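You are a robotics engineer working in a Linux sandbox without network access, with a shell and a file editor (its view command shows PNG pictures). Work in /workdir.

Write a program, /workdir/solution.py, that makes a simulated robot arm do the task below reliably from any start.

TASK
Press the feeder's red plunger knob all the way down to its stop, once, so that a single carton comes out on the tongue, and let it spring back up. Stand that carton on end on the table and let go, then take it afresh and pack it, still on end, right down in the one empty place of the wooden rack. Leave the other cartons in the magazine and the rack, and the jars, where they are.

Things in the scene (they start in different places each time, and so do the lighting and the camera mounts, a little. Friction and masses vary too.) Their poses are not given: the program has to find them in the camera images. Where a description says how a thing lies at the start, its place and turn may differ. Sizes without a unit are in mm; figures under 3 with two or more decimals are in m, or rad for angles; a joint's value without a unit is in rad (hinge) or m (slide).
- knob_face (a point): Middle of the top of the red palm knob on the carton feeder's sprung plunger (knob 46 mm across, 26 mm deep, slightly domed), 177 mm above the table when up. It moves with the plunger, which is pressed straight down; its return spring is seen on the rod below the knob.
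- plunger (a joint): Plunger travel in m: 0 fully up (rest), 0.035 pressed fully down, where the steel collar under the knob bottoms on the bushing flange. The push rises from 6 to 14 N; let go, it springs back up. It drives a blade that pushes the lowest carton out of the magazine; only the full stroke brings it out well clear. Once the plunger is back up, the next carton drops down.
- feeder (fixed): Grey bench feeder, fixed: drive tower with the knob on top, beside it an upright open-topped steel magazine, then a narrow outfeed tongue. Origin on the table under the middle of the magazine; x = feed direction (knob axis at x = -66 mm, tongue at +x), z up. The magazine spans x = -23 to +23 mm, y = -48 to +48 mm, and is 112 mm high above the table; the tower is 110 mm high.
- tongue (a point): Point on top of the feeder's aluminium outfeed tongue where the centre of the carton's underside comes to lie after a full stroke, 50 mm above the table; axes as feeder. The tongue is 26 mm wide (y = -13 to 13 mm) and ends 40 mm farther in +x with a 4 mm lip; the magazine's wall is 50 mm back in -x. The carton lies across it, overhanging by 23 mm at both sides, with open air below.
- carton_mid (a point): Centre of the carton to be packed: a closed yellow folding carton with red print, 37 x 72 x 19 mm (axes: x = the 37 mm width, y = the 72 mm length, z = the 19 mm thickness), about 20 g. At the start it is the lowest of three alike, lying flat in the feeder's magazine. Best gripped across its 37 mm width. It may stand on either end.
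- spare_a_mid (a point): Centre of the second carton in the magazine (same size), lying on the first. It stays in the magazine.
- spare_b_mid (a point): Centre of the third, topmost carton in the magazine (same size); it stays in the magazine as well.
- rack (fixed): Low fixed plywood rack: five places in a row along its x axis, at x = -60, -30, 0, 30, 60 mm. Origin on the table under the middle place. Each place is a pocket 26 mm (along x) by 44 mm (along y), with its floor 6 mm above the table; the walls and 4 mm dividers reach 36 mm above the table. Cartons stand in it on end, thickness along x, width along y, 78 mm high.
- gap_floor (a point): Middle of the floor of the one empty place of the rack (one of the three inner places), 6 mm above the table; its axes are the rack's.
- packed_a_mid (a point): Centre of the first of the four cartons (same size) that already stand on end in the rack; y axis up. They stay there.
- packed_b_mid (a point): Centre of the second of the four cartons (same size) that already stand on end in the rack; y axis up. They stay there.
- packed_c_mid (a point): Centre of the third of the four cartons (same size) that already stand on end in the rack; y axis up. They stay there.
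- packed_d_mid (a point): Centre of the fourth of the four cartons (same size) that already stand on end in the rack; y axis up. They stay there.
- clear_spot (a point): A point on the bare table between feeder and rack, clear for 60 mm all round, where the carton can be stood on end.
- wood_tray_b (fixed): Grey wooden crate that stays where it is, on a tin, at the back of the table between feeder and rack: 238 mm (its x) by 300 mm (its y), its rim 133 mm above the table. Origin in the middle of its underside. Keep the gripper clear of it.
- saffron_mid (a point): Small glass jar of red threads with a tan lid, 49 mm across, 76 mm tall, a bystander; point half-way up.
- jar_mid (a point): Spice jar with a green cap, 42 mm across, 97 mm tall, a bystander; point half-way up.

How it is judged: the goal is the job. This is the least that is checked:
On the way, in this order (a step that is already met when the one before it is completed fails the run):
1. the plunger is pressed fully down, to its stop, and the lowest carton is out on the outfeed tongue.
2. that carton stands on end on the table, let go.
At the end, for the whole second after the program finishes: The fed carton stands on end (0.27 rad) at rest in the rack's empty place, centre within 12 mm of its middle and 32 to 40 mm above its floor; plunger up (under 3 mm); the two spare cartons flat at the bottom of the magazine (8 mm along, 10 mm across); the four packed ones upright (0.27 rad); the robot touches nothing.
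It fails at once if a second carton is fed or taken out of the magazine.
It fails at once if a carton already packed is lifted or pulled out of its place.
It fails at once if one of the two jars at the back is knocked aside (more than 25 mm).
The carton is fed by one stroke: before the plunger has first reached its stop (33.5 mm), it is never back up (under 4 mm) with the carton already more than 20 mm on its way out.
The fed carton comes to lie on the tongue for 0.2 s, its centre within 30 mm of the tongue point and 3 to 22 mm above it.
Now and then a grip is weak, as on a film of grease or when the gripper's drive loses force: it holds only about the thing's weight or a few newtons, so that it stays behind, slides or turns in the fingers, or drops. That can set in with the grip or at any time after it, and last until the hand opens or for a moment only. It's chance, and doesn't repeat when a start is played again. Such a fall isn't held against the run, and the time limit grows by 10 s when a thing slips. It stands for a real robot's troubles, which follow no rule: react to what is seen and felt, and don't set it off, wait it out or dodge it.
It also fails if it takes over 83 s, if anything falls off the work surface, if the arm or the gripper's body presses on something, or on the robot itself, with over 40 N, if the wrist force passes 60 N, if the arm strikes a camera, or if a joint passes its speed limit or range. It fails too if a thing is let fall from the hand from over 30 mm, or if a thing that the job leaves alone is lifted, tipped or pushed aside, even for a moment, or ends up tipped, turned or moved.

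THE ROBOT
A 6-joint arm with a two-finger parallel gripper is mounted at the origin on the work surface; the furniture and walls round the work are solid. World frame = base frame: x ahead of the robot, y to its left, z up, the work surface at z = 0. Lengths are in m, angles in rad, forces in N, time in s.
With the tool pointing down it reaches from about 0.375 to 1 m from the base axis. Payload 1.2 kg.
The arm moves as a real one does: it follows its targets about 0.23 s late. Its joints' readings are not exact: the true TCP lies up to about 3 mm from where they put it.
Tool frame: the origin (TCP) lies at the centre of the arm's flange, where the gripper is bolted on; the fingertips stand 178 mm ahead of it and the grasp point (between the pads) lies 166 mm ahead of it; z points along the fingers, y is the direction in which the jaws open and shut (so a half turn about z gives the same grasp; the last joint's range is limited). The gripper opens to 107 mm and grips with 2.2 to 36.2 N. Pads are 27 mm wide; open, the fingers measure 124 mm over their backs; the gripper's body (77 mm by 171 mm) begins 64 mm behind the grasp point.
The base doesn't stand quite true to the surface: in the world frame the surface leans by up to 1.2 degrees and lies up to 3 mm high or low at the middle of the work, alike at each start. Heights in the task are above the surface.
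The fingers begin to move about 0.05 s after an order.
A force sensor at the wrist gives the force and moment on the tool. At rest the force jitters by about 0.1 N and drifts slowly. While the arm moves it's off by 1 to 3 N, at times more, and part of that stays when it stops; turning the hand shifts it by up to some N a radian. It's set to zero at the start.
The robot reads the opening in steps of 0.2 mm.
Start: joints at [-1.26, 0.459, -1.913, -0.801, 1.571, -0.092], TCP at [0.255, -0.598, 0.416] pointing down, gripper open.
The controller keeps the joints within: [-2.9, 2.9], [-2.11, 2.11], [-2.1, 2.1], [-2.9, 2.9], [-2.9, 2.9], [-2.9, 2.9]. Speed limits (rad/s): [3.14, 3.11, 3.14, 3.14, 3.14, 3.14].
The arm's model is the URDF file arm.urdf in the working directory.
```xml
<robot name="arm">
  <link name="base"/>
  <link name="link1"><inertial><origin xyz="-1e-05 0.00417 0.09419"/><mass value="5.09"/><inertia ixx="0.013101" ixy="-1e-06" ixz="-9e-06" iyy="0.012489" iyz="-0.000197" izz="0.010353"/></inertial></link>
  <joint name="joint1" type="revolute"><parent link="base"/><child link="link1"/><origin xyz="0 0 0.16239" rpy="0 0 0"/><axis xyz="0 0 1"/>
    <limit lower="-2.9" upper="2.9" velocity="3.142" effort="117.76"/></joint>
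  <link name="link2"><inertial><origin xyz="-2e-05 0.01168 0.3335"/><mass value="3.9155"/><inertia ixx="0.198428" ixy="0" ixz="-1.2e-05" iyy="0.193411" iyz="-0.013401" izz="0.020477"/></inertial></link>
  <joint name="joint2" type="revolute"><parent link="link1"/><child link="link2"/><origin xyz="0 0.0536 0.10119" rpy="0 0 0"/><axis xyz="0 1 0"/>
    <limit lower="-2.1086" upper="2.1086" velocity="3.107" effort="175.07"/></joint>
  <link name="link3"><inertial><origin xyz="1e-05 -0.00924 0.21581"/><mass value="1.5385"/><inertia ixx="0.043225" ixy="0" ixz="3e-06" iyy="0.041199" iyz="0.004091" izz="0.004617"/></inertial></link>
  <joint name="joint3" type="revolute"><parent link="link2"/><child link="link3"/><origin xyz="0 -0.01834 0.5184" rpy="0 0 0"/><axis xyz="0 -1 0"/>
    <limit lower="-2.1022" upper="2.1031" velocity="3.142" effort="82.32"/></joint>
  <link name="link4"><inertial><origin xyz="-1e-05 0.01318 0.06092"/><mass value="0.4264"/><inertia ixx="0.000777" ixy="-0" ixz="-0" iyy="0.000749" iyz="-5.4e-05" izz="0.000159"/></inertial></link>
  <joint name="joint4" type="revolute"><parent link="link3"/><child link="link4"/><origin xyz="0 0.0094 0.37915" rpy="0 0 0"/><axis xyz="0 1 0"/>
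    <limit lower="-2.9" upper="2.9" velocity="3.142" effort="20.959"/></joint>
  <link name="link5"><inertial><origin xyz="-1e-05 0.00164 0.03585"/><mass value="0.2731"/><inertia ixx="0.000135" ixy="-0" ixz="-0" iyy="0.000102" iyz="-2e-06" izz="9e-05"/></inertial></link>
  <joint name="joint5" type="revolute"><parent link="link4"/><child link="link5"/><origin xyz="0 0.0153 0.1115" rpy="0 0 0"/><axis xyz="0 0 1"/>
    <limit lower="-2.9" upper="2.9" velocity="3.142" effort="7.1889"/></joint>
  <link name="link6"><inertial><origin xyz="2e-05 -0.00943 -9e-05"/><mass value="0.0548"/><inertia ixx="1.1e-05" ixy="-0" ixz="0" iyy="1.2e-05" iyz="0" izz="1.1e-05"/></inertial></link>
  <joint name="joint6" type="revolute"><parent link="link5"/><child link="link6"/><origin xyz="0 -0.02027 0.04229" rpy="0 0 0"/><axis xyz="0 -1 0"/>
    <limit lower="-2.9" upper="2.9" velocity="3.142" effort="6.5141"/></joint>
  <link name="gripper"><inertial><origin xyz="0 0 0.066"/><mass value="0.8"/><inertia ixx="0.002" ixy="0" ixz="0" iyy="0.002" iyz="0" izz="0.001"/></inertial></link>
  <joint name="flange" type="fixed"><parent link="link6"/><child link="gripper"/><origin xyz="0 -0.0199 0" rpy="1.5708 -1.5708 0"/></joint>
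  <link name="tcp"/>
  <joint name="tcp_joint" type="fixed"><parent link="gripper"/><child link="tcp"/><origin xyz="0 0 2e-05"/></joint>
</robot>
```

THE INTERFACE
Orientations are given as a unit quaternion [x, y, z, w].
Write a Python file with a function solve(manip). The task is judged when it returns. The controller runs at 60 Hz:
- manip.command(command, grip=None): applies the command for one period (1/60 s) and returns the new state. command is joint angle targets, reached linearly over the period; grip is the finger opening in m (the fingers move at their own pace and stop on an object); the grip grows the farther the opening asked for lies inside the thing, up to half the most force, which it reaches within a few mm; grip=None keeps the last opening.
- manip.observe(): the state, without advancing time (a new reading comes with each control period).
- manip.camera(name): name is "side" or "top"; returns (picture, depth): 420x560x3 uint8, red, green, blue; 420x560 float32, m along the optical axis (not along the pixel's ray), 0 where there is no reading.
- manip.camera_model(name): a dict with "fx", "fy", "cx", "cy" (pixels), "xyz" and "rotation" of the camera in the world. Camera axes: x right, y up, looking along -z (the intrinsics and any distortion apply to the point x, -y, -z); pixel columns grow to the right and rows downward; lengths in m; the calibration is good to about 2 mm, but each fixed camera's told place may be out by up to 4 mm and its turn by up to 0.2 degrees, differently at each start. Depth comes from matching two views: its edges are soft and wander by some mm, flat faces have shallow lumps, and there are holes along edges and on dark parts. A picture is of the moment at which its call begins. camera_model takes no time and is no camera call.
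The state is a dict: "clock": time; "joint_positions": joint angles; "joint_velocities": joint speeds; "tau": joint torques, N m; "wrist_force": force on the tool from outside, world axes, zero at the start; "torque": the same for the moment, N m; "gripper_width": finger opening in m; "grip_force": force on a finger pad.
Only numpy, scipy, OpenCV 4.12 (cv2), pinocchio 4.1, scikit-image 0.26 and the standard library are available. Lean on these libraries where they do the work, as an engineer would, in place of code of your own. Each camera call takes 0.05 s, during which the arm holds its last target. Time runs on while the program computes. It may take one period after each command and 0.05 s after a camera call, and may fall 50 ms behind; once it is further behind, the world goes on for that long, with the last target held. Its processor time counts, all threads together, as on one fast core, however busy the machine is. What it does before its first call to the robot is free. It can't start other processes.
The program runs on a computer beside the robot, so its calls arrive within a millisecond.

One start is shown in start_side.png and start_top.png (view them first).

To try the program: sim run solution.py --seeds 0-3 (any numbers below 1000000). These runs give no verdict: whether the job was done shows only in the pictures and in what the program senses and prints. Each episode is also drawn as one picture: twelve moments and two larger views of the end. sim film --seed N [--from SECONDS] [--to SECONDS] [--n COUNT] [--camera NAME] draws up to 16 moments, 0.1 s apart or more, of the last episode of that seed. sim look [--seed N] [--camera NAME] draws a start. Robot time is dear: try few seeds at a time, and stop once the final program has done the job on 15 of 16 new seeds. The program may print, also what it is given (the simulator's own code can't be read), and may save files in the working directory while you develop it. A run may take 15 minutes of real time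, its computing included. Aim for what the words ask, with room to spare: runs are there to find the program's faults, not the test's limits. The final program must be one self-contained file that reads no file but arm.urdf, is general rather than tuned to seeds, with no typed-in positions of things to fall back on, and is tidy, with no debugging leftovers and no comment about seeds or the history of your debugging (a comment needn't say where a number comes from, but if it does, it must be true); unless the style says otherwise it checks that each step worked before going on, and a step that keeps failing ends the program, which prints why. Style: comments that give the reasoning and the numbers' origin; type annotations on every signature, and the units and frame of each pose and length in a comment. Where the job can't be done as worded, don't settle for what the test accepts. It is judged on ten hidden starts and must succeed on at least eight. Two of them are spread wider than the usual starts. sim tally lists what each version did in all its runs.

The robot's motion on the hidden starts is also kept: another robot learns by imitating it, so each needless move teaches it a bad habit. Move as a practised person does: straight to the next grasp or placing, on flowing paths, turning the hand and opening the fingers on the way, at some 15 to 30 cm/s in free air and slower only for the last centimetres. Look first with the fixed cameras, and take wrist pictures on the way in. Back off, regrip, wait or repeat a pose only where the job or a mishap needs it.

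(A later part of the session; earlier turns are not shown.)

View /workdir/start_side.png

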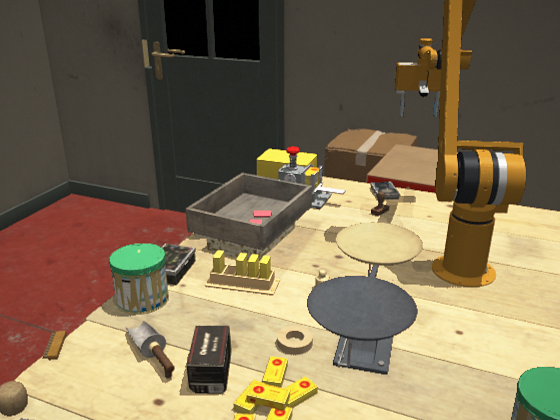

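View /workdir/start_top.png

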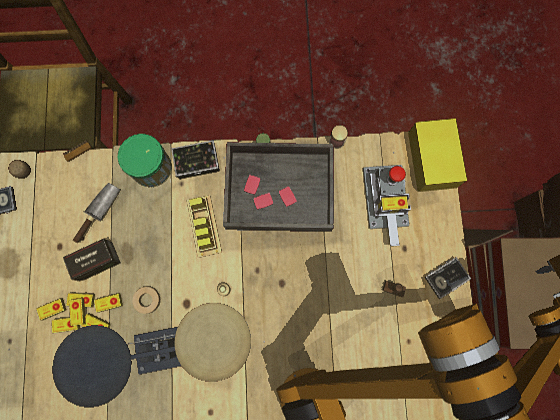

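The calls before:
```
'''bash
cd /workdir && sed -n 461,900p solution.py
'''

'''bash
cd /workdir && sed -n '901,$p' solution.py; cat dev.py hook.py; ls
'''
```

```text
        stack = stacks[np.linalg.norm((stacks - knob)[:, :2], axis=1) < 0.10]
        if np.abs(long_axis(rim)[2] - 0.046).max() > 0.01 or len(stack) < 60:
            continue
        yaw = heading(long_axis(stack)[0] - knob[:2])
        for _ in range(3):
            local = (greys - knob) @ turn(UP, yaw) + (KNOB_X, 0, 0)  # feeder frame
            tongue = local[(np.abs(local[:, 0] - 0.09) < 0.02) & (np.abs(local[:, 1]) < 0.028)]
            if len(tongue) > 40:  # the tongue's outer end, clear of the grey base plate
                yaw += heading(tongue.mean(0) - (KNOB_X, 0, 0))
        return pose(knob, turn(UP, yaw)) @ pose((-KNOB_X, 0, 0))
    raise Failure("the feeder's knob and magazine are not to be seen")


def showing(shot: Shot, rack: Array, x: float, higher: float = 0.0) -> Array:
    """Corners (m) of what the shot can see of a carton at `x` (m, rack frame), its top `higher`
    (m) than a seated one's. The view goes a little way down the 3.5 mm of play round it."""
    sight = shot.camera[:3, 3] - rack[:3, 3]
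    foot = RACK_WALL - 0.0035 * min(sight[2] / np.hypot(*sight[:2]), 3.0)
    return place(rack, grid((x - CARTON[2] / 2, x + CARTON[2] / 2), (-CARTON[0] / 2, CARTON[0] / 2),
                            (foot, RACK_TOP + higher)))


def packed_boxes(shot: Shot, rack: Array, gap: int) -> list[Array]:
    """Corners (m) of what the shot can see of the four packed cartons."""
    return [showing(shot, rack, x) for x in np.delete(PLACES, gap)]


def fit_rack(shot: Shot, rack: Array, gap: int, spread: Any, shaded: bool) -> tuple[Array, float]:
    """Rack pose as this shot shows it, within `spread` (x, y in m, yaw) of `rack`; the misfit."""
    outline = Outline(shot, rack[:3, 3] + 0.06 * UP, 0.09)
    values = outline.fit(lambda v: packed_boxes(shot, nudged(rack, *v), gap), spread, shaded=shaded)
    rack = nudged(rack, *values)
    return rack, outline.misfit(packed_boxes(shot, rack, gap))


def find_rack(top: Shot, height: Array) -> tuple[Array, int]:
    """Rack pose and the index of its empty place, from the row of standing cartons."""
    tall = (top.yellow()[0] > 0.5) & (height > RACK_WALL + 0.012)
    tall = cv2.morphologyEx(tall.astype(np.uint8), cv2.MORPH_OPEN, np.ones((3, 3))) > 0
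    found = []
    for group in blobs(grown(tall, 9), 800):  # 9 pixels from each side bridge the empty place
        centre, yaw, sides = long_axis(top.at_height(group & tall, RACK_TOP - 0.01))
        if abs(sides[0] - np.ptp(PLACES) - CARTON[2]) < 0.025 and sides[1] < 0.065:
            rack = pose((*centre, 0), turn(UP, yaw))
            outline = Outline(top, rack[:3, 3] + 0.06 * UP, 0.09)
            gap = min((1, 2, 3), key=lambda i: outline.misfit(packed_boxes(top, rack, i)))
            found.append((*fit_rack(top, rack, gap, (0.01, 0.01, 0.1), True), gap))
    rack, misfit, gap = min(found, key=lambda f: f[1], default=(None, 1.0, 0))
    if misfit > 0.45:
        raise Failure("no row of four cartons with one empty place is to be seen")
    return rack, gap


# ------------------------------------------------------------------------------- planning

def known_tops(feeder: Array, rack: Array, gap: int) -> Array:
    """Points (m) over the tops of the feeder's and the rack's parts. The depth picture rounds
    such slim things off, and they are the ones the hand comes closest to."""
    def top(frame: Array, x: tuple[float, float], half_y: float, z: float) -> Array:
        """A rectangle's points; its x range, half width and height (m) are in the given frame."""
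        return place(frame, grid(np.linspace(*x, 40), np.linspace(-half_y, half_y, 24), [z]))

    return np.vstack(
        [top(feeder, (-0.023, 0.023), 0.048, 0.112), top(feeder, (0.023, 0.113), 0.013, TONGUE_TOP),
         top(feeder, (KNOB_X - 0.02, KNOB_X + 0.02), 0.02, KNOB_TOP), top(rack, (-0.077, 0.077), 0.026, RACK_WALL)]
        + [top(rack, (x - CARTON[2] / 2, x + CARTON[2] / 2), CARTON[0] / 2, RACK_TOP) for x in np.delete(PLACES, gap)])


class Space:
    """Distance to the things on the table, each taken as solid from its top down."""

    CELL = 0.006  # m
    LOW, HIGH = np.array([0.0, -0.66, 0.0]), np.array([0.9, 0.66, 0.23])  # m, the mapped part

    def __init__(self, cloud: Array) -> None:
        shape = np.round((self.HIGH - self.LOW) / self.CELL).astype(int)
        # Under 12 mm is the depth's noise.
        points = cloud[((cloud > self.LOW + 0.012) & (cloud < self.HIGH - self.CELL)).all(-1)]
        heights = np.zeros(shape[:2])
        cells = np.round((points - self.LOW) / self.CELL).astype(int)
        np.maximum.at(heights, (cells[:, 0], cells[:, 1]), points[:, 2])
        free = np.arange(shape[2]) * self.CELL >= heights[..., None]
        self.heights = heights
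        self.field = ndimage.distance_transform_edt(free, self.CELL).astype(np.float32) - self.CELL / 2

    def height(self, point: Array) -> float:
        """Height (m) of what stood at the start within 12 mm of this point (m)."""
        row, column = np.clip(np.round((point - self.LOW) / self.CELL).astype(int)[:2], 2, None)
        return float(self.heights[row - 2:row + 3, column - 2:column + 3].max(initial=0.0))

    def distance(self, points: Array) -> Array:
        """Distance (m) from points (m) to the nearest thing, the table itself aside."""
        cells = np.moveaxis((points - self.LOW) / self.CELL + 0.5, -1, 0).astype(int)
        inside = self.field.take(np.ravel_multi_index(cells, self.field.shape, mode="clip"))
        return inside + np.maximum(points[..., 2] - self.HIGH[2], 0)


class Planner:
    """Chooses poses and paths that the arm reaches, clear of what stands on the table."""

    AMPLE = 0.025  # m of clearance, beyond which more is worth nothing

    def __init__(self, kinematics: Kinematics, space: Space, eye: Array) -> None:
        self.kinematics, self.space = kinematics, space
        self.eye = eye  # m, the top camera
        self.bumped: list[Array] = []  # hand poses that met with something unmapped

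    def clearance(self, hands: Array, extra: Array = np.empty((0, 3)), margin: float = 0.06) -> Array:
        """Least clearance (m) of arm, gripper body and `extra` points (m, hand frame) at each
        hand pose, at most AMPLE; -1 if a joint is within `margin` (rad) of its limit. Stations
        get a wider margin than the paths between them, so that there is always a way out."""
        joints, centres, radii = self.kinematics.solve(hands)
        # Near joint 5's zero a small move of the hand would whirl the wrist round.
        good = self.kinematics.in_range(joints, margin) & (np.abs(np.sin(joints[:, 4])) > 0.34)
        hands, centres = hands[good], centres[good]
        points = place(hands, np.vstack([BODY, extra]))
        links = np.minimum(self.space.distance(centres), centres[..., 2]) - radii
        # The forearm's balls follow the eight of the wrist; the body can swing up against them.
        local = np.abs((centres[:, 8:13] - hands[:, None, :3, 3]) @ hands[:, :3, :3] + 0.113 * UP)
        own = np.linalg.norm(np.maximum(local - (0.026, 0.0855, 0.05), 0), axis=-1) - 0.015
        out = np.full(len(good), -1.0)
        out[good] = np.column_stack([self.space.distance(points), points[:, :len(BODY), 2],
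                                     links, own]).min(1)
        return np.minimum(out, self.AMPLE)

    def view(self, hands: Array, targets: Array) -> Array:
        """How far (m) the arm and the gripper's body keep from the top camera's line to each
        target (m), at each hand pose."""
        _, centres, radii = self.kinematics.solve(hands)
        body = place(hands, grid([0], (-0.06, 0, 0.06), (-0.095, -0.135)))
        centres, radii = np.hstack([centres, body]), np.append(radii, [0.032] * body.shape[1])
        across = np.cross(centres - self.eye, unit(targets - self.eye)[..., None, :])
        return (np.linalg.norm(across, axis=-1) - radii).min(1)

    def arc(self, start: Array, goal: Array, arrive: Array, extra: Array, laden: bool) -> Array:
        """Hand poses on the shortest clear curve that sets out upwards and comes in along
        `arrive`. `extra` points (m, hand frame) must keep clear too. If `laden`, it keeps over
        open table where it can, so that a carton that slips can be got at again."""
        u = np.linspace(0, 1, 41)[:, None]
        a, b = start[:3, 3], goal[:3, 3]
        inward = -unit((a + b) * (1, 1, 0))
        span = np.linalg.norm(b - a)
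        curves = np.array([
            (1 - u)**3 * a + 3 * u * (1 - u)**2 * (a + first * UP)
            + 3 * u**2 * (1 - u) * (b - last * arrive) + u**3 * b
            + 16 * u**2 * (1 - u)**2 * bow * inward
            for first, last, bow in grid(span * np.array([0.12, 0.3, 0.6]),
                                         span * np.array([0.15, 0.3, 0.6]), (-0.06, -0.025, 0, 0.025, 0.05, 0.09))])
        paths = pose(curves, turning(start, goal, u * u * (3 - 2 * u)))
        clear = self.clearance(paths[:, ::2].reshape(-1, 4, 4), extra, 0.02).reshape(len(paths), -1)
        if not (clear > -1).all(1).any():
            raise Failure("the arm cannot follow any path to the next pose")
        lengths = np.linalg.norm(np.diff(curves, axis=1), axis=-1).sum(1)
        # 1 mm of clearance lacking at one of the 21 checks weighs as much as 5 mm of path.
        cost = lengths + 5 * (self.AMPLE - clear).sum(1)
        if laden:
            cost += 8 * np.maximum(0.08 - self.space.distance(curves * (1, 1, 0)), 0).mean(1)
        return paths[np.argmin(cost)]

    def set_down(self, held: Array, rests: Array, start: Array, onward: Array,
                 then: Callable[[Array], Array]) -> tuple[Array, float]:
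        """Best hand pose in which to set the carton down, and its cost (m; infinite for none).

        `held` is the carton's pose in the hand frame, `rests` the rotations it may be set down
        in. The way from the hand pose `start` and on to the point `onward` (m) should be short
        and the carton in the top camera's sight. `then` gives, for hand poses, the clearance
        (m) of what is to follow."""
        spots = grid(np.arange(0.2, 0.7, 0.015), np.arange(-0.45, 0.45, 0.03), [0.0])
        room = self.space.distance(spots)
        # The first stretch counts for more: the grip by one end is the less firm one.
        way = (1.5 * np.linalg.norm((spots - start[:3, 3])[:, :2], axis=1)
               + np.linalg.norm((spots - onward)[:, :2], axis=1) + 3 * np.maximum(0.12 - room, 0))
        free = np.flatnonzero((room > 0.06) & (np.hypot(*spots.T[:2]) > 0.33))
        free = free[np.argsort(way[free])[:90]]
        cartons = pose(spots[free, None] + resting((0, 0), rests[0], 0.0)[:3, 3], rests).reshape(-1, 4, 4)
        hands = cartons @ np.linalg.inv(held)
        swing = np.arccos(np.clip((np.sum(hands[:, :3, :3] * start[:3, :3], (1, 2)) - 1) / 2, -1, 1))
        cost = np.repeat(way[free], len(rests)) + 0.4 * swing
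        keep = (hands[:, 2, 2] < -0.2) & (swing < MOST_TWIST)
        joints, wrist = self.kinematics.solve(hands[keep])[0], self.kinematics.solve(start[None])[0][0, 5]
        keep[keep] = self.kinematics.in_range(joints, 0.06) & (np.abs(joints[:, 5] - wrist) < MOST_TWIST)
        hands, cost = hands[keep], cost[keep]
        cost += 6 * (0.025 - np.clip(self.view(hands, cartons[keep, :3, 3]), -0.01, 0.025))
        best = start, np.inf
        for batch in np.array_split(np.argsort(cost), len(cost) // 100 + 1):
            if not len(batch) or cost[batch[0]] > best[1]:  # clearance can only add to the cost
                break
            these = hands[batch]
            clear = np.min([self.clearance(these), self.clearance(shifted(these, 0.03 * UP)), then(these)], 0)
            total = np.where(clear < 0.008, np.inf, cost[batch] + 30 * (self.AMPLE - clear))
            if total.min() < best[1]:
                best = these[np.argmin(total)], float(total.min())
        return best

    def stand(self, held: Array, start: Array, onward: Array) -> tuple[Array, float]:
        """As set_down, on end with the gripped end up, where the open hand can swing upright."""
        def swing_up(hands: Array) -> Array:
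            tilts = np.arctan2(np.vecdot(np.cross(hands[:, :3, 2], UP), hands[:, :3, 1]), -hands[:, 2, 2])
            return np.min([self.clearance(hands @ pose(np.zeros(3), turn((0, 1, 0), -share * tilts)), margin=0.04)
                           for share in (0.25, 0.5, 0.75, 1.0)], 0)

        rests = on_end(np.radians(np.arange(0, 360, 7.5)), np.copysign(1, np.linalg.inv(held)[1, 3]))
        return self.set_down(held, rests, start, onward, swing_up)

    def lay(self, held: Array, start: Array, onward: Array) -> tuple[Array, float]:
        """As set_down, on the long face that is lowest now, where it can be taken by one end."""
        now = (start @ held)[:3, :3]
        axis = 2 - level_side(now)
        level = Rotation.align_vectors(UP, now[:, axis] * np.copysign(1, now[2, axis]))[0].as_matrix()
        laid = resting((0, 0), level @ now, 0.0)
        grips = [held @ np.linalg.inv(laid) @ grip_on(laid, 2 - axis, flip, end, 0.022, np.radians(37))
                 for flip in (1, -1) for end in (1, -1)]  # hand frame
        rests = turn(UP, np.radians(np.arange(0, 360, 15))) @ laid[:3, :3]
        return self.set_down(held, rests, start, onward,
                             lambda hands: np.max([self.clearance(hands @ grip) for grip in grips], 0))

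    def grip_cost(self, hand: Array, size: float, carton: Array) -> float:
        """Cost (m; infinite if it won't do) of taking a carton across `size` (m) at a hand pose."""
        way_in = hand @ pose(np.outer((0, -0.02, -0.04), UP))
        tips = self.space.distance(place(way_in, finger_points(size + JAW_PLAY))).min()
        if 0.008 < hand[2, 3] - TONGUE_TOP < 0.025:  # the fingers are meant to come close to the tongue
            tips += 0.008
        clear = np.append(self.clearance(way_in), min(tips, self.AMPLE))
        if clear.min() < 0.007 or any(np.abs(hand - bad).max() < 0.3 for bad in self.bumped):
            return np.inf
        # The magazine is near at the grip itself in any case; the way in tells the grips apart.
        return (self.AMPLE - clear) @ (15, 25, 25, 10) + 0.3 * (self.view(way_in[2:], carton[:3, 3])[0] < 0.03)

    def grips(self, carton: Array, start: Array, by_end: bool) -> list[tuple[float, Array, float]]:
        """Grips on a lying carton, coming from the hand pose `start`, best first: cost (m), hand
        pose and the size gripped (m).

        `by_end` the hand leans over one end, so that after the quarter turn that stands the
        carton up it leans the other way instead of lying flat on the table. Otherwise it takes
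        the carton any way it can, crosswise or lengthwise, merely to move it."""
        across = level_side(carton)
        # 22 mm along keeps the fingertips off the tongue, which ends 13 mm along; 30 mm is for a
        # carton that has fallen close to something.
        if by_end:
            choices = [(across, along, degrees) for along in (0.022, 0.03) for degrees in (0, 20, 30, 37, 45, 55)]
        else:
            choices = [(axis, along, degrees) for axis, along in ((across, 0), (across, 0.025), (1, 0))
                       for degrees in (0, 15, 30)]
        found = []
        for (axis, along, degrees), flip, end in itertools.product(choices, (1, -1), (1, -1)):
            raised = np.degrees(np.arcsin(np.clip(end * carton[2, 1], -1, 1)))  # if it leans on something
            if raised < -20 or (by_end and degrees + raised < 15):
                continue
            hand = grip_on(carton, axis, flip, end, along, np.radians(degrees))
            twist = np.ptp(self.kinematics.solve(np.array([start, hand]))[0][:, 5])
            if twist > MOST_TWIST:
                continue
            cost = (self.grip_cost(hand, CARTON[axis], carton) + 0.15 * twist
                    + 0.01 * abs(degrees + raised - 38 * by_end) + 40 * max(along - 0.022, 0))
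            if cost < np.inf:
                found.append((cost, hand, CARTON[axis]))
        return sorted(found, key=lambda grip: grip[0])

    def pick(self, carton: Array, start: Array, onward: Array) -> tuple[Array, float, Array] | None:
        """Hand pose to take a lying carton in, the size gripped (m), and the hand pose to set it
        down in: on end if any grip allows that, else as it lies, where there is more room.
        The hand comes from the pose `start`, and goes on to the point `onward` (m).
        None if the jaws cannot get round the carton."""
        for by_end, put in ((True, self.stand), (False, self.lay)):
            plans = []
            for cost, hand, size in self.grips(carton, start, by_end):
                down, more = put(np.linalg.inv(hand) @ carton, hand, onward)
                if more < np.inf:
                    plans.append((cost + more, hand, size, down))
                if len(plans) == 4:
                    break
            if plans:
                return min(plans, key=lambda plan: plan[0])[1:]
        return None

    def dragging(self, carton: Array, start: Array) -> tuple[Array, Array]:
        """Hand pose with the shut fingertips on a lying carton, coming from the hand pose `start`,
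        and the pull (m) that draws it furthest into the open."""
        top = carton[:3, 3] + (np.abs(carton[2, :3]) @ CARTON / 2 + TIP_AHEAD) * UP
        hands = np.array([pose(top + along * carton[:3, 1], hand_axes(turn(UP, heading(start[:3, 1]) + yaw)[:, 0]))
                          for along in (0, -0.025, 0.025) for yaw in np.radians(np.arange(-90, 91, 15))])
        best: tuple[float, Array, Array] = (np.inf, start, UP)
        for pull in 0.08 * turn(UP, np.radians(np.arange(0, 360, 22.5)))[:, :, 0]:
            steps = np.outer((0, 0.3, 0.6, 1), pull)
            clear = np.min([self.clearance(shifted(hands, step), finger_points(0.0))
                            for step in (*steps, 0.03 * UP)], 0)
            rubbing = np.maximum(0.01 - self.space.distance(place(carton, CARTON_POINTS) + steps[1:, None]), 0)
            room = min(self.space.distance(carton[:3, 3] + pull), 0.12)
            cost = 5 * (self.AMPLE - clear) + np.repeat((0, 0.02, 0.02), len(hands) // 3) + rubbing.sum() - room
            cost[clear < 0.007] = np.inf
            if cost.min() < best[0]:
                best = cost.min(), hands[np.argmin(cost)], pull
        if best[0] == np.inf:
            raise Failure("the carton lies where the gripper cannot get at it")
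        return best[1:]

    def packing(self, carton: Array, seated: Array, start: Array) -> tuple[Array, Array]:
        """Hand poses to take a standing carton by its top, coming from the hand pose `start`, and
        to seat it at the pose `seated`. The hand points straight down if it can; over a far
        rack joint 4 runs out of range unless it leans outwards a little."""
        best: tuple[float, Array, Array] = (np.inf, start, start)
        for flip, flip_seat, degrees in itertools.product((0, np.pi), (0, np.pi), (0, 8, -8, 15, -15, 22, -22)):
            hands = np.array([
                pose(at[:3, 3] + TOP_GRIP * UP,
                     hand_axes(turn(UP, heading(at[:3, 0]) + half)[:, 0], np.radians(degrees)))
                for at, half in ((carton, flip), (seated, flip_seat))])
            hands = np.vstack([hands, shifted(hands, (HOVER + 0.015) * UP)])
            clear = self.clearance(hands, margin=0.03)
            twists = np.abs(np.diff(self.kinematics.solve(np.array([start, *hands[:2]]))[0][:, 5]))
            cost = 15 * (self.AMPLE - clear[:2]).sum() + 0.015 * abs(degrees) + 0.3 * twists.sum()
            if clear.min() > -0.003 and twists.max() < MOST_TWIST and cost < best[0]:
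                best = cost, hands[0], hands[1]
        if best[0] == np.inf:
            raise Failure("no grip reaches both the standing carton and the empty place")
        return best[1:]


# --------------------------------------------------------------------------------- motion

Leg = tuple[Array, float]  # hand poses (N, 4, 4) or one pose to go straight to; speed (m/s)


class Robot:
    """Flowing moves, with an eye on the wrist force and on what is in the fingers."""

    def __init__(self, manip: Any, kinematics: Kinematics) -> None:
        self.manip, self.kinematics = manip, kinematics
        self.state = manip.observe()
        self.target = np.array(self.state["joint_positions"])
        self.opening = self.state["gripper_width"]  # m, as ordered
        self.holding = 0.0  # m, the size of what is in the fingers
        self.forces = [np.zeros(3)] * 12  # N, base frame, the latest readings

    def hand(self) -> Array:
        """Hand pose now."""
        return self.kinematics.hand(np.array(self.manip.observe()["joint_positions"]))

    def aim(self) -> Array:
        """Hand pose last ordered."""
        return self.kinematics.hand(self.target)

    def step(self, joints: Array) -> None:
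        self.target = joints
        self.state = self.manip.command(joints, self.opening)
        self.forces = self.forces[1:] + [np.array(self.state["wrist_force"])]
        if self.holding and self.state["gripper_width"] < self.holding - 0.006:
            self.holding = 0.0
            raise Mishap("the carton slipped out of the fingers")

    def paced(self, joints: Array, speed: float) -> Array:
        """A path of joint angles resampled to one row a period, the grasp point going at `speed`
        (m/s) or as near to it as the limits on turning allow."""
        if not self.kinematics.in_range(joints, 0.005).all():
            raise Failure("a move would take a joint out of its range")
        hands = np.array([self.kinematics.hand(row) for row in joints])
        turns = Rotation.from_matrix(hands[:, :3, :3])
        times = np.max([np.linalg.norm(np.diff(hands[:, :3, 3], axis=0), axis=1) / speed,
                        (turns[1:] * turns[:-1].inv()).magnitude() / TURN_RATE,
                        np.abs(np.diff(joints, axis=0)).max(1) / JOINT_RATE], 0)
        clock = np.append(0, np.cumsum(times))
        ticks = np.linspace(0, clock[-1], max(round(clock[-1] / PERIOD), 1) + 1)[1:]
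        return np.column_stack([np.interp(ticks, clock, column) for column in joints.T])

    def route(self, legs: Sequence[Leg], start: Array) -> Array:
        """Joint angles, one row a period, along the legs from the joint angles `start`."""
        rows, last = [start[None]], self.kinematics.hand(start)
        for hands, speed in legs:
            if hands.ndim == 2:
                u = np.linspace(0, 1, 16)[:, None]
                hands = pose((1 - u) * last[:3, 3] + u * hands[:3, 3], turning(last, hands, u))
            rows.append(self.paced(self.kinematics.solve(hands)[0], speed))
            last = hands[-1]
        return np.vstack(rows)

    def follow(self, route: Array, opening: float | None = None, after: float = 0.0,
               feel_below: float = -np.inf, push: float = 0.0, settle: float = np.inf) -> bool:
        """Run along a route, rounded off in time. True if it ended on a contact.

        The fingers go to `opening` (m) `after` some seconds. Once the grasp point is below the
        height `feel_below` (m), `push` (N) of extra upward force is a contact; the reference is
        taken just before, as the sensor's offset wanders. The move ends when the hand is within
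        `settle` (m) of the end."""
        window = np.hanning(17)[1:-1]  # a quarter of a second to gather or lose speed
        padded = np.pad(route, ((len(window) - 1,) * 2, (0, 0)), mode="edge")
        route = np.column_stack([np.convolve(c, window / window.sum(), "valid") for c in padded.T])
        end = self.kinematics.hand(route[-1])[:3, 3]
        reference, trail = None, []
        for tick in range(len(route) + 60):
            if opening is not None and tick * PERIOD >= after:
                self.opening = opening
            self.step(route[min(tick, len(route) - 1)])
            trail.append(np.array(self.state["joint_positions"]))
            here = self.hand()[:3, 3]
            force, lately = self.forces[-1], np.median(self.forces, axis=0)
            if reference is None and here[2] < feel_below:
                reference = lately[2]
            if reference is not None and force[2] - reference > push:
                self.step(trail[-1])
                return True
            # The offset can reach 10 N, so a bump is told by a jump, or else by sheer size.
            growth = np.linalg.norm(force) - np.linalg.norm(lately)
            if growth > 2 and (np.linalg.norm(force - lately) > 15 or np.linalg.norm(force) > 36):
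                for _ in range(20):
                    self.step(trail[max(tick - 6, 0)])  # back to where it was a tenth of a second ago
                raise Bump("the hand ran into something")
            if tick >= len(route) - 1 and np.linalg.norm(here - end) < settle:
                break
        return False

    def move(self, *legs: Leg, **options: Any) -> bool:
        """Run along the legs in one flow; options and result as for follow."""
        return self.follow(self.route(legs, self.target), **options)

    def slide(self, pull: Array, push: float) -> None:
        """Just after a contact from above: move by `pull` (m), bearing down with `push` (N)."""
        start, free, lift = self.aim(), self.forces[0][2], 0.0
        for share in (1 - np.cos(np.pi * np.clip(np.linspace(-0.1, 1.15, 130), 0, 1))) / 2:
            # With the arm's 15 N a millimetre this gain settles in half a second, twice its lag.
            lift += 0.00013 * PERIOD * (self.forces[-1][2] - free - push)
            self.step(self.kinematics.solve(shifted(start, share * pull + lift * UP)[None])[0][0])
            if np.linalg.norm(self.forces[-1]) > 36:
                break

    def grip(self, size: float) -> None:
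        """Close on something of this size (m), and check that it is there."""
        self.opening = size - SQUEEZE
        widths = []
        for _ in range(45):
            self.step(self.target)
            widths.append(self.state["gripper_width"])
            if len(widths) > 10 and np.ptp(widths[-5:]) < 0.0005:
                break
        if abs(widths[-1] - size) > 0.004:
            self.release(size + JAW_PLAY)
            raise Mishap(f"the fingers stopped at {widths[-1] * 1000:.0f} mm, not on the carton")
        self.holding = widths[-1]

    def release(self, opening: float) -> None:
        """Open the fingers towards `opening` (m), until they are well off the carton."""
        self.holding, self.opening = 0.0, opening
```

```text
        for _ in range(30):
            self.step(self.target)
            if self.state["gripper_width"] > opening - 0.006:
                break

    def shoot(self, name: str) -> Shot:
        """A picture, with its camera's pose in the base frame."""
        colour, depth = self.manip.camera(name)
        model = self.manip.camera_model(name)
        axes = Rotation.from_quat(model["rotation"]).as_matrix() * (1, -1, -1)
        return Shot(colour, depth, np.array([model[k] for k in ("fx", "fy", "cx", "cy")]),
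                    pose(model["xyz"], axes))


# ------------------------------------------------------------------------------------ job

class Job:
    """The steps of the task, each with its check."""

    def __init__(self, robot: Robot) -> None:
        """Survey the scene, while the arm is still out of both cameras' way."""
        self.robot, self.kinematics = robot, robot.kinematics
        top, side = robot.shoot("top"), robot.shoot("side")
        self.kinematics.table, self.depth_scale = find_table(top)
        for shot in (top, side):
            shot.camera = np.linalg.inv(self.kinematics.table) @ shot.camera
        top.depth = top.depth * self.depth_scale
        self.first = {"top": top, "side": side}
        cloud = top.cloud()
        bare = cloud[(np.abs(cloud[..., 2]) < 0.005) & (cloud[..., 0] > 0.25) & (np.abs(cloud[..., 1]) < 0.5)]
        for shot in (top, side):
            shot.gauge_wood(bare[::10])
        self.was_yellow = {name: grown(shot.yellow()[0] > 0.4, 1) for name, shot in self.first.items()}
        self.feeder = find_feeder(top, cloud[..., 2])
        self.rack, self.gap = find_rack(top, cloud[..., 2])
        arm = grown(cloud[..., 2] > Space.HIGH[2] + 0.02, 6)  # with the smear of depths round it
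        space = Space(np.vstack([cloud[~arm], known_tops(self.feeder, self.rack, self.gap)]))
        self.planner = Planner(self.kinematics, space, top.camera[:3, 3])
        # Each camera is some mm out. These are what to add to a true point (m) to get the point
        # as the camera has it: for the top one it is learnt from the stood carton, and the side
        # one's is kept relative to the top one's, at the rack.
        self.top_error = np.zeros(3)
        side_rack = fit_rack(side, self.rack, self.gap, (0.02, 0.02, 0.0002), False)[0]
        self.side_error = side_rack[:3, 3] - self.rack[:3, 3]
        self.stood = False  # whether the carton has stood on the table, let go
        self.rise = 0.0  # m that the hand must go straight up before it goes anywhere else

    def look(self, name: str) -> Shot:
        """A picture, corrected for what is known of its camera's error."""
        shot = self.robot.shoot(name)
        error = self.top_error + (self.side_error if name == "side" else 0.0)
        shot.camera = shifted(self.first[name].camera, -error)
        shot.wood = self.first[name].wood
        shot.depth = shot.depth * (self.depth_scale if name == "top" else 1.0)
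        return shot

    def other_yellow(self, name: str, shot: Shot) -> Array:
        """Mask of what was yellow from the start, and so is not the carton. From above, that is
        unless the depth has risen by most of a carton's thickness: it may lie on the packed ones."""
        if name == "side":
            return self.was_yellow[name]
        before = self.first[name].depth
        rise = np.where((before > 0) & (shot.depth > 0), before - shot.depth, 0).astype(np.float32)
        return self.was_yellow[name] & (cv2.blur(rise, (5, 5)) < 0.013)

    def outline(self, name: str, centre: Array, radius: float, shot: Shot | None = None) -> Outline:
        """What is newly yellow within `radius` (m) of `centre` (m), in this shot or a fresh one."""
        hand, opening = self.robot.hand(), self.robot.state["gripper_width"]
        hiding = [place(hand, box) for box in finger_boxes(opening) + BODY_BOXES]
        shot = shot or self.look(name)
        return Outline(shot, centre, radius, self.other_yellow(name, shot), hiding)

    def seated(self) -> Array:
        """Pose of the carton when it stands in the middle of the empty place."""
        centre = place(self.rack, np.array([[PLACES[self.gap], 0, RACK_FLOOR + CARTON[1] / 2]]))[0]
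        return pose(centre - self.top_error, on_end(heading(self.rack[:3, 1])))

    def run(self) -> None:
        """Feed the carton, then stand and pack it, starting over from wherever a mishap leaves it."""
        carton = self.feeder @ pose((TONGUE_X, 0, TONGUE_TOP + CARTON[2] / 2))
        touch = self.pressing()
        plan = self.planner.pick(carton, touch, self.rack[:3, 3])
        if plan is None:
            raise Failure("there is no room to take a carton off the tongue")
        self.press(touch)
        for attempt in range(6):
            try:
                if attempt:
                    carton = self.search()
                if not (self.stood and is_upright(carton)):
                    if attempt:
                        plan = self.planner.pick(carton, self.robot.aim(), self.rack[:3, 3])
                    if plan is None:
                        self.drag(carton)
                        continue
                    grip, size, down = plan
                    carton = self.stand(self.take(carton, grip, size), down, abs(carton[2, 1]) < 0.05)
                if not self.is_packed(carton):
                    self.pack(carton)
                print("Done: the carton stands in the rack's empty place.")
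                return
            except Mishap as mishap:
                print(f"At {self.robot.state['clock']:.1f} s {mishap}.")
                if isinstance(mishap, Bump):
                    self.planner.bumped.append(self.robot.aim())
        raise Failure("the carton could not be packed in six tries")

    def pressing(self) -> Array:
        """Hand pose with the shut fingertips on the knob, the jaws already turned for the carton.
        It points straight down, or for a far knob leans outwards to keep joint 4 in range."""
        knob = place(self.feeder, np.array([[KNOB_X, 0, KNOB_TOP]]))[0]
        for lean in np.radians(np.arange(0, 25, 3)):
            axes = turn(unit(np.cross(knob, UP)), lean) @ hand_axes(-self.feeder[:3, 0])
            reach = -(finger_points(0.0) @ axes[2]).min()
            touch = pose(knob - TIP_AHEAD * axes[:, 2] * (1, 1, 0) + reach * UP, axes)
            if self.planner.clearance(shifted(touch, 0.05 * UP)[None], margin=0.08)[0] > 0:
                return touch
        raise Failure("the knob is out of the arm's reach")

    def press(self, touch: Array) -> None:
        """Swing in to the hand pose `touch`, closing the fingers, and press on down to the stop."""
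        robot = self.robot
        above = self.kinematics.solve(shifted(touch, 0.05 * UP)[None])[0][0]
        swing = robot.paced(self.kinematics.fold(robot.target, above), CRUISE)
        # The knob's height is good to 7 mm, so that is how far the creep extends round the stop.
        down = robot.route([(shifted(touch, 0.008 * UP), NEAR),
                            (shifted(touch, (0.007 - STROKE) * UP), PRESS),
                            (shifted(touch, (-0.014 - STROKE) * UP), CREEP)], above)
        # The spring gives 14 N at most, so 21 N is the stop.
        if not robot.follow(np.vstack([swing, down]), opening=0.0, after=0.8, settle=0.0005,
                            feel_below=touch[2, 3] + 0.012, push=21.0):
            raise Failure("the plunger's stop was not felt")
        off = robot.hand()[2, 3] - (touch[2, 3] - STROKE)  # m
        if off > 0.012:
            raise Failure("the plunger jammed short of its stop")
        self.kinematics.table = shifted(self.kinematics.table, off * UP)  # the stop gauges the table
        self.rise = STROKE + 0.008

    def check_plunger(self) -> None:
        """See that the knob has sprung back: more red where it is when up than when down."""
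        shot = self.look("side")
        spots = place(self.feeder, np.array([[KNOB_X, 0, KNOB_TOP - 0.01 - z] for z in (0, STROKE)]))
        up, down = (is_red(shot.colour[row - 5:row + 6, column - 8:column + 9]).sum()
                    for column, row in shot.project(spots).round().astype(int))
        if down > up + 10:
            raise Failure("the plunger has not sprung back up")

    def reach(self, goal: Array, arrive: Array, opening: float, last: Sequence[Leg] = (),
              **options: Any) -> None:
        """With an empty hand: up and over to the hand pose `goal`, coming in along `arrive`,
        the fingers going to `opening` (m) once they are clear; then on along the `last` legs."""
        rise, self.rise = self.rise, 0.0
        lifted = shifted(self.robot.aim(), rise * UP)
        path = self.planner.arc(lifted, goal, arrive, finger_points(opening), laden=False)
        self.robot.move((lifted, 1.3 * NEAR), (path, CRUISE), *last, opening=opening,
                        after=1.7 * rise / NEAR, **options)

    def carry(self, held: Array, goal: Array, lift: float, settle: float) -> None:
        """Lift the carton (pose `held` in the hand frame) straight by `lift` (m), then take it
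        over to the hand pose `goal`, to within `settle` (m), arriving from above."""
        lifted = shifted(self.robot.aim(), lift * UP)
        load = np.vstack([place(held, CARTON_POINTS), finger_points(self.robot.holding)])
        path = self.planner.arc(lifted, goal, -UP, load, laden=True)
        self.robot.move((lifted, NEAR), (path, CRUISE), settle=settle)

    def take(self, carton: Array, grip: Array, size: float) -> Array:
        """Grip the carton lying at this pose, at the hand pose `grip`, across `size` (m).
        Returns the carton's pose in the hand frame."""
        robot = self.robot
        self.reach(grip @ pose(-0.04 * UP), grip[:3, 2], size + JAW_PLAY)
        outline = self.outline("top", carton[:3, 3], 0.065)
        seen = nudged(carton, *outline.fit(lambda v: carton_box(nudged(carton, *v)), (0.01, 0.01, 0.1)))
        if outline.seen.sum() > 60 and outline.misfit(carton_box(seen)) < 0.5:
            grip, carton = seen @ np.linalg.inv(carton) @ grip, seen
        elif outline.drawn(carton_box(carton)).sum() > 120:  # else it is hidden: the grip will tell
            raise Mishap("the carton is not where it should lie")
        self.check_plunger()
        robot.move((grip @ pose(-0.022 * UP), NEAR), (grip, 0.7 * NEAR), settle=0.002,
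                   feel_below=grip[2, 3] + 0.03, push=7.0)
        robot.grip(size)
        held = np.linalg.inv(robot.hand()) @ carton
        held[1, 3] = 0.0  # the jaws centre it
        return held

    def drag(self, carton: Array) -> None:
        """Draw a carton that lies hemmed in at this pose into the open, under the fingertips."""
        print("The carton lies hemmed in; drawing it into the open.")
        robot = self.robot
        touch, pull = self.planner.dragging(carton, robot.aim())
        # It may lie some mm high, on the feeder's base plate.
        self.reach(shifted(touch, 0.04 * UP), -UP, 0.0,
                   [(shifted(touch, 0.015 * UP), NEAR), (shifted(touch, -0.008 * UP), TOUCH)],
                   feel_below=touch[2, 3] + 0.025, push=3.5, settle=0.001)
        robot.slide(pull, 5.0)
        robot.move((shifted(robot.aim(), 0.015 * UP), NEAR))

    def stand(self, held: Array, down: Array, exact: bool) -> Array:
        """Set the carton on the table at the hand pose `down`, and let go; returns the pose it
        stands in. `held` is its pose in the hand frame, `exact` if it was taken lying level."""
        robot, size = self.robot, self.robot.holding
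        self.carry(held, shifted(down, 0.025 * UP), 0.015, settle=0.012)
        for _ in range(2):
            now = self.turned_in_hand(held)
            if now is None:
                break
            print("The carton has turned or slid in the fingers; allowing for it.")
            held, exact = now, False
            down = self.somewhere_down(held)
            self.carry(held, shifted(down, 0.025 * UP), 0.0, settle=0.012)
        # The grip's place along the carton is as uncertain as the camera, so feel for the table.
        spare = place(down, finger_points(size))[:, 2].min() - 0.002
        robot.move((shifted(down, 0.008 * UP), PRESS), (shifted(down, -min(0.012, spare) * UP), TOUCH),
                   feel_below=down[2, 3] + 0.018, push=3.5, settle=0.002)
        carton = robot.hand() @ held
        if not is_upright(carton):
            robot.release(min(size + JAW_PLAY, 0.1))
            raise Mishap("the carton had to be laid down for a better grip")

        carton = pose((*carton[:2, 3], CARTON[1] / 2), on_end(heading(carton[:3, 0])))
        jaw = robot.hand()[:3, 1]
        while_held = self.outline("top", carton[:3, 3] + 0.02 * UP, 0.06)
        robot.release(size + JAW_PLAY)
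        let_go = self.outline("top", carton[:3, 3] + 0.02 * UP, 0.06)

        def boxes(shift: Array) -> list[Array]:
            return carton_box(nudged(carton, *shift, 0.0))

        before, after = (o.fit(boxes, (0.006, 0.006), shaded=True) for o in (while_held, let_go))
        if let_go.misfit(boxes(after)) > 0.45:
            raise Mishap("the carton is not seen standing")
        self.stood = True
        # The arm knows where the carton stands: across the jaws by their centring, and the other
        # way by the height it was taken at. So what the picture adds is the camera's error, 12 mm
        # at most. The fingers hide the first while they hold it; let go, it may rock in the second.
        steady = before if while_held.misfit(boxes(before)) < 0.45 else after
        across = np.append((after @ jaw[:2]) * jaw[:2], 0.0)
        error = across + np.append(steady - (steady @ jaw[:2]) * jaw[:2], 0.0)
        learnt = error if exact and np.linalg.norm(self.top_error + error) < 0.012 else across
        self.top_error += learnt
        return shifted(carton, error - learnt)

    def somewhere_down(self, held: Array) -> Array:
        """Hand pose to set down a carton held at this pose (hand frame): on end if possible."""
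        for put in (self.planner.stand, self.planner.lay):
            down, cost = put(held, self.robot.aim(), self.rack[:3, 3])
            if cost < np.inf:
                return down
        raise Failure("there is no way to set the carton down as it is now held")

    def turned_in_hand(self, held: Array) -> Array | None:
        """The carton's pose in the hand frame if the top camera shows it is no longer `held`."""
        hand = self.robot.hand()
        outline = self.outline("top", hand[:3, 3], 0.08)

        def boxes(values: Array) -> list[Array]:
            return carton_box(hand @ slid(held, values))

        def badness(values: Array) -> float:
            return outline.misfit(boxes(values)) + 8 * float(np.linalg.norm(values[:3]))

        # The hand hides much, so only yellow where there should be none counts as a sign:
        # 12 pixels, which is a strip one pixel deep along the carton's width.
        spread = (0.005, 0.001, 0.005)
        unturned = outline.fit(boxes, spread + (0.01,))
        far = 0.012  # m, more than the camera's error can account for
        if outline.spill(boxes(unturned)) < 12 and np.linalg.norm(unturned[:3]) < far:
            return None
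        starts = sorted(grid([0], [0], [0], np.radians(np.arange(-120, 121, 15))), key=badness)
        best = min((outline.fit(boxes, spread + (1.0,), start) for start in starts[:3]), key=badness)
        # Up to 0.12 rad the carton settles on its end by itself; it topples beyond 0.26.
        turned = abs(best[3]) > 0.12 and outline.spill(boxes(best)) < outline.spill(boxes(unturned)) - 8
        slid_far = np.linalg.norm(unturned[:3]) > far and (abs(best[3]) > 0.12 or np.linalg.norm(best[:3]) > far)
        if (turned or slid_far) and outline.misfit(boxes(best)) < 0.5:
            return slid(held, best * (1, 0, 1, 1))
        return None

    def pack(self, carton: Array) -> None:
        """Take the standing carton from above and put it down in the empty place."""
        robot, width = self.robot, CARTON[0]
        start = robot.aim()
        grip, seat = self.planner.packing(carton, self.seated(), start)
        astride = np.linalg.norm((grip - start)[:3, 3]) < 0.03 and robot.opening > width + 0.02
        if astride and grip[:3, 1] @ start[:3, 1] > 0.95:
            robot.move((grip, NEAR), settle=0.001)  # the open jaws swing up round the carton
        else:
            self.rise = 0.045 if astride else self.rise
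            self.reach(shifted(grip, 0.045 * UP), -UP, width + JAW_PLAY, [(grip, 0.7 * NEAR)],
                       settle=0.002, feel_below=grip[2, 3] + 0.03, push=7.0)
        robot.grip(width)
        held = np.linalg.inv(seat) @ self.seated()  # hand frame
        self.carry(held, shifted(seat, HOVER * UP), 0.02, settle=0.004)
        seat = self.lined_up(seat, held)
        if seat is None:
            self.stand(held, self.somewhere_down(held), exact=False)
            raise Mishap("the carton sat askew in the fingers and was put back on the table")
        self.insert(seat)
        robot.release(width + 0.016)
        self.withdraw()
        if not self.seen_packed():
            raise Mishap("the carton is not seen right down in its place")

    def lined_up(self, seat: Array, held: Array) -> Array | None:
        """The hand pose `seat` corrected for where the side camera sees the carton that should
        be at `held` in the hand frame. None if it is too far askew to go in.

        That camera has just the same error for the carton as for the rack right under it. It
        cannot tell nearer from lower, so the place across the jaws is left to the top one."""
        hand = self.robot.hand()
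        outline = self.outline("side", (hand @ held)[:3, 3], 0.075)

        def boxes(values: Array) -> list[Array]:
            return carton_box(hand @ slid(held, values))

        # Little of the carton's length shows, so a pivot is believed only if it fits much better.
        values = min((outline.fit(boxes, (0.005, 0.001, 0.004, pivot)) for pivot in (0.001, 0.3)),
                     key=lambda v: outline.misfit(boxes(v)) + 0.05 * (abs(v[3]) > 0.005))
        if outline.misfit(boxes(values)) < 0.5 and abs(values[3]) < 0.3:
            return seat @ held @ np.linalg.inv(slid(held, values))
        if outline.seen.sum() > 60:
            return None
        print("The side camera cannot see the carton; going by the top one and by feel.")
        return seat

    def insert(self, seat: Array) -> None:
        """Lower the carton until it is felt on the floor, at about the hand pose `seat`.

        If it lands on the rim instead, try beside that, first across the jaws, where the aim is
        least sure. The steps are smaller than the pocket's 7 mm of play."""
        robot, depth = self.robot, RACK_WALL - RACK_FLOOR
        for x, y in ((0, 0), (0, 1), (0, -1), (1, 0), (-1, 0), (0, 2), (0, -2), (1, 1), (-1, -1), (1, -1), (-1, 1)):
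            goal = shifted(seat, 0.004 * (self.rack[:3, :3] @ (x, y, 0)))
            here = robot.aim()
            if (x, y) == (0, 0):
                legs = [(shifted(goal, (HOVER - 0.02) * UP), NEAR), (shifted(goal, (depth + 0.008) * UP), NEAR)]
            else:
                rise = (here[2, 3] - goal[2, 3] + 0.005) * UP
                robot.move((shifted(here, 0.005 * UP), PRESS), (shifted(goal, rise), TOUCH), settle=0.001)
                legs = []
            legs += [(shifted(goal, (depth - 0.002) * UP), TOUCH), (shifted(goal, 0.005 * UP), PRESS),
                     (shifted(goal, -0.005 * UP), TOUCH)]
            robot.move(*legs, feel_below=goal[2, 3] + depth + 0.012, push=4.0, settle=0.001)
            if robot.hand()[2, 3] < goal[2, 3] + 0.012:
                return
            print("The carton met the rim of its place; trying beside that.")
        raise Failure("the carton does not go into the empty place")

    def withdraw(self) -> None:
        """Lift the open fingers straight up, clear of anything as tall as a packed carton."""
        start = self.robot.aim()
        rise = max(RACK_TOP + 0.05 - start[2, 3], 0.0)
        self.robot.move((shifted(start, rise / 2 * UP), NEAR), (shifted(start, rise * UP), 2 * NEAR), settle=0.01)

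    def is_packed(self, carton: Array) -> bool:
        """Whether this carton pose is right down in the empty place, after standing on the table."""
        off = np.linalg.norm((carton - self.seated())[:3, 3])
        return bool(self.stood and is_upright(carton) and off < 0.009)

    def seen_packed(self) -> bool:
        """Whether the side camera shows a carton in the empty place, level with its neighbours."""
        rack = shifted(self.rack, -self.top_error)
        outline = self.outline("side", self.seated()[:3, 3] + 0.025 * UP, 0.055)

        def boxes(v: Array) -> list[Array]:
            return [showing(outline.shot, nudged(rack, v[0], v[1], 0), PLACES[self.gap], v[2])]

        values = outline.fit(boxes, (0.003, 0.003, 0.015))
        return outline.misfit(boxes(values)) < 0.4 and abs(values[2]) < 0.006

    def search(self) -> Array:
        """Find the carton's pose, swinging the arm out of the top camera's way if need be."""
        robot = self.robot
        if robot.holding:
            raise Failure("the way is blocked with the carton in the hand")
        if robot.opening:  # shut on purpose, they stay so until they are clear
            robot.opening = max(robot.opening, CARTON[0] + 0.016)
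        self.withdraw()
        start = robot.aim()
        if self.stood and np.linalg.norm((start - self.seated())[:2, 3]) < 0.04 and self.seen_packed():
            return self.seated()
        carton = self.find_carton(0.6)
        if carton is not None:
            return carton

        lost_at = start[:3, 3] * (1, 1, 0)
        bearings = np.radians(np.arange(-75, 76, 7.5))
        spots = np.clip(np.linalg.norm(lost_at), 0.42, 0.52) * turn(UP, bearings)[:, :, 0] + 0.2 * UP
        jaws = turn(UP, bearings - heading(lost_at) + heading(start[:3, 1]))[:, :, 0]
        views = pose(spots, np.array([hand_axes(jaw) for jaw in jaws]))
        views = views[self.planner.clearance(views, finger_points(CARTON[0] + JAW_PLAY)) > 0.02]
        views = views[np.argsort(np.linalg.norm(views[:, :3, 3] - start[:3, 3], axis=1))]
        # First uncover the table under the hand, then in turn the ground round it.
        for offset in ((0, 0, 0), (0, -0.13, 0), (0, 0.13, 0)):
            patch = lost_at + offset + grid((-0.05, 0.05), (-0.05, 0.05), [0.02])
            open_to = np.all([self.planner.view(views, point) > 0.02 for point in patch], 0)
            if open_to.any():
                self.reach(views[open_to][0], UP, CARTON[0] + JAW_PLAY, settle=0.01)
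                carton = self.find_carton(0.3)
                if carton is not None:
                    return carton
        raise Failure("the carton is nowhere to be seen")

    def find_carton(self, in_sight: float) -> Array | None:
        """Pose of the one newly yellow thing in the top picture: on one of its faces, or leaning
        on something. None unless the share `in_sight` of it shows."""
        shot = self.look("top")
        cloud = shot.cloud()
        new = (shot.yellow()[0] > 0.5) & ~self.other_yellow("top", shot)
        # The spare cartons have dropped in the magazine, and so show a new edge.
        spare = (np.abs(place(np.linalg.inv(self.feeder), cloud)[..., :2]) < (0.035, 0.06)).all(-1)
        new &= (np.abs(cloud[..., 2] - 0.07) < 0.09) & ~spare
        found = []
        for blob in blobs(cv2.morphologyEx(new.astype(np.uint8), cv2.MORPH_CLOSE, np.ones((5, 5))), 50)[:2]:
            centre, yaw, _ = long_axis(shot.at_height(blob, np.median(cloud[blob, 2])))
            outline = self.outline("top", np.append(centre, np.median(cloud[blob, 2])), 0.06, shot)
            for axes, support, leaning in self.ways_to_lie(centre, yaw):
                def posed(v: Array) -> Array:
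                    """Moved by v[:2] (m), turned by v[2] and pitched by v[3] (rad), still resting."""
                    return resting(centre + v[:2], turn(UP, v[2]) @ axes @ turn((1, 0, 0), v[3]), support)

                carton = posed(outline.fit(lambda v: carton_box(posed(v)), (0.01, 0.01, 0.3, 0.2 if leaning else 1e-4)))
                # 1 cm of depth unexplained weighs as much as a twelfth of the outline.
                misfit = outline.misfit(carton_box(carton)) + 8 * depth_misfit(shot, blob, carton) + 0.08 * leaning
                area = cv2.contourArea(cv2.convexHull(shot.project(carton_box(carton)[0]).astype(np.float32)))
                found.append((misfit, outline.drawn(carton_box(carton)).sum() / area, carton))
        misfit, share, carton = min(found, key=lambda f: f[0], default=(1.0, 0.0, None))
        if misfit > 0.65 or share < in_sight:
            return None
        self.stood |= is_upright(carton) and carton[2, 3] < CARTON[1] / 2 + 0.001
        return carton

    def ways_to_lie(self, centre: Array, yaw: float) -> list[tuple[Array, float, bool]]:
        """For a carton seen at `centre` (x, y in m), longest along `yaw` (rad): the rotations it
        may have, each with the height (m) it rests on and whether it leans."""
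        point = np.append(centre, 0.0)
        under = self.planner.space.height(point)
        supports = [0.0] if under < 0.02 else [0.0, TONGUE_TOP if abs(under - TONGUE_TOP) < 0.012 else under]
        if (np.abs(place(np.linalg.inv(self.rack), point[None])[0, :2]) < (0.1, 0.04)).all():
            in_gap = np.linalg.norm(centre - self.seated()[:2, 3]) < 0.025
            supports = [RACK_FLOOR if in_gap else 0.0, RACK_WALL, RACK_TOP]
        flat = turn(UP, yaw + np.pi / 2)
        ways = [(axes, support, False) for support in supports
                for axes in (flat, flat @ turn((0, 1, 0), np.pi / 2), on_end(yaw), on_end(yaw + np.pi / 2))]
        if self.planner.space.distance(point) < 0.045:  # there is something to lean on
            ways += [(turn(UP, yaw + side) @ turn((1, 0, 0), pitch), supports[0], True)
                     for side in (0, np.pi / 2) for pitch in (-1.0, -0.5, 0.5, 1.0)]
        return ways


KINEMATICS = Kinematics()


def solve(manip: Any) -> None:
    """Do the job, or say why not."""
    try:
        Job(Robot(manip, KINEMATICS)).run()
    except (Failure, Mishap) as reason:
        print(f"Stopped: {reason}.")
import pickle,time,sys,types
mod=types.ModuleType('sol');sys.modules['sol']=mod
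exec(compile(open('solution.py').read(),'solution.py','exec'),mod.__dict__)
import numpy as np
np.set_printoptions(precision=4,suppress=True,linewidth=160)
LOG=[];FITS=[];SH=[]
class W:
    def __init__(s,m): s.m=m
    def command(s,c,g=None):
        r=s.m.command(c,g);LOG.append((np.array(c),g,r));return r
    def observe(s): return s.m.observe()
    def camera(s,n):
        st=s.m.observe();r=s.m.camera(n);SH.append((n,st,r,s.m.camera_model(n)));return r
    def camera_model(s,n): return s.m.camera_model(n)
def solve(m):
    now=lambda:m.observe()['clock']
    of=mod.Outline.fit
    def fit(s,b,sp,start=0.,shaded=False):
        v=of(s,b,sp,start,shaded);mf=s.misfit(b(v));FITS.append((now(),sys._getframe(1).f_code.co_name,s.shot.colour,s.pixels,s.seen,[s.shot.project(x) for x in b(v)],mf))
        if FITS[-1][1] not in('fit_rack','find_carton','take') and not(FITS[-1][1]=='<genexpr>' and len(sp)==4 and sp[3]>.1): print(' %.1f fit'%now(),FITS[-1][1],(v*1e3).round(1),'mf %.2f n %d sp %d'%(mf,s.seen.sum(),s.spill(b(v))))
        return v
    mod.Outline.fit=fit
    ofo=mod.Robot.follow
    def follow(s,r,**k):
        v=ofo(s,r,**k)
        if 'push' in k and (v or k['push']<5): print(' %.1f guarded'%now(),v,(s.hand()[:3,3]*1e3).round(1),'over %.1f'%((s.hand()[2,3]-s.kinematics.hand(r[-1])[2,3])*1e3))
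        return v
    mod.Robot.follow=follow
    ofc=mod.Job.find_carton
    def fc(s,a):
        c=ofc(s,a);print(' %.1f found'%now(),None if c is None else (c[:3,3],c[2,:3].round(1),'yaw %.0f'%np.degrees(mod.heading(c[:3,0]))));return c
    mod.Job.find_carton=fc
    import os
    if os.path.exists('hook.py'): exec(open('hook.py').read(),{'mod':mod,'np':np,'m':m})
    try: mod.solve(W(m))
    finally:
        key='%04d'%(abs(m.camera_model('top')['xyz'][0])*1e6%1e4);print('key',key)
        pickle.dump((LOG,FITS,SH,mod.KINEMATICS.table),open('data/run_%s.pkl'%key,'wb'))
key='%04d'%(abs(m.camera_model('top')['xyz'][0])*1e6%1e4)
sc={'2329':('drop',1,.55),'0575':('drop',1,.5),'6415':('drop',1,.45),'5360':('drop',2,2.4)}.get(key,('none',))
print('SCENARIO',sc);st={'n':0,'t':None}
og=mod.Robot.grip
def grip(s,size):
    if sc[0]=='pivot' and st['n']==0:
        g=s.aim();s.move((g@mod.pose(np.zeros(3),mod.turn((0,1,0),-sc[1]*np.sign(g[1,2])*np.sign(g[0,1]))),.05),settle=.0005)
        for _ in range(25): s.step(s.target)
        print('  really',s.hand()[:3,2]);oh=s.hand;og(s,size);st['n']+=1
        def once(): s.hand=oh;return g
        s.hand=once;return
    og(s,size);st['n']+=1
    if sc[0]=='drop' and st['n']==sc[1]: st['t']=s.state['clock']+sc[2]
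mod.Robot.grip=grip
os_=mod.Robot.step
def step(s,q):
    if st['t'] and 0<s.state['clock']-st['t']<.25:
        o=s.opening;s.opening=.041;os_(s,q);s.opening=o
    else: os_(s,q)
mod.Robot.step=step
if sc[0]=='rim':
    oi=mod.Job.insert
    mod.Job.insert=lambda s,seat:oi(s,mod.shifted(seat,sc[1]*s.rack[:3,1]))
arm.urdf
cover.py
data
dbg.py
dev.py
grab.py
hook.py
hook_off.py
kin.py
lib.py
off.py
p1.txt
p2.txt
p3.txt
p4.txt
pics
plan_test.py
plot.py
probe.py
show.py
solution.py
st.py
start_side.png
start_top.png
t.py
t2.py
t3.py
v2.py
v3.py
v4.py
v5.py
v6.py
viz.py
```

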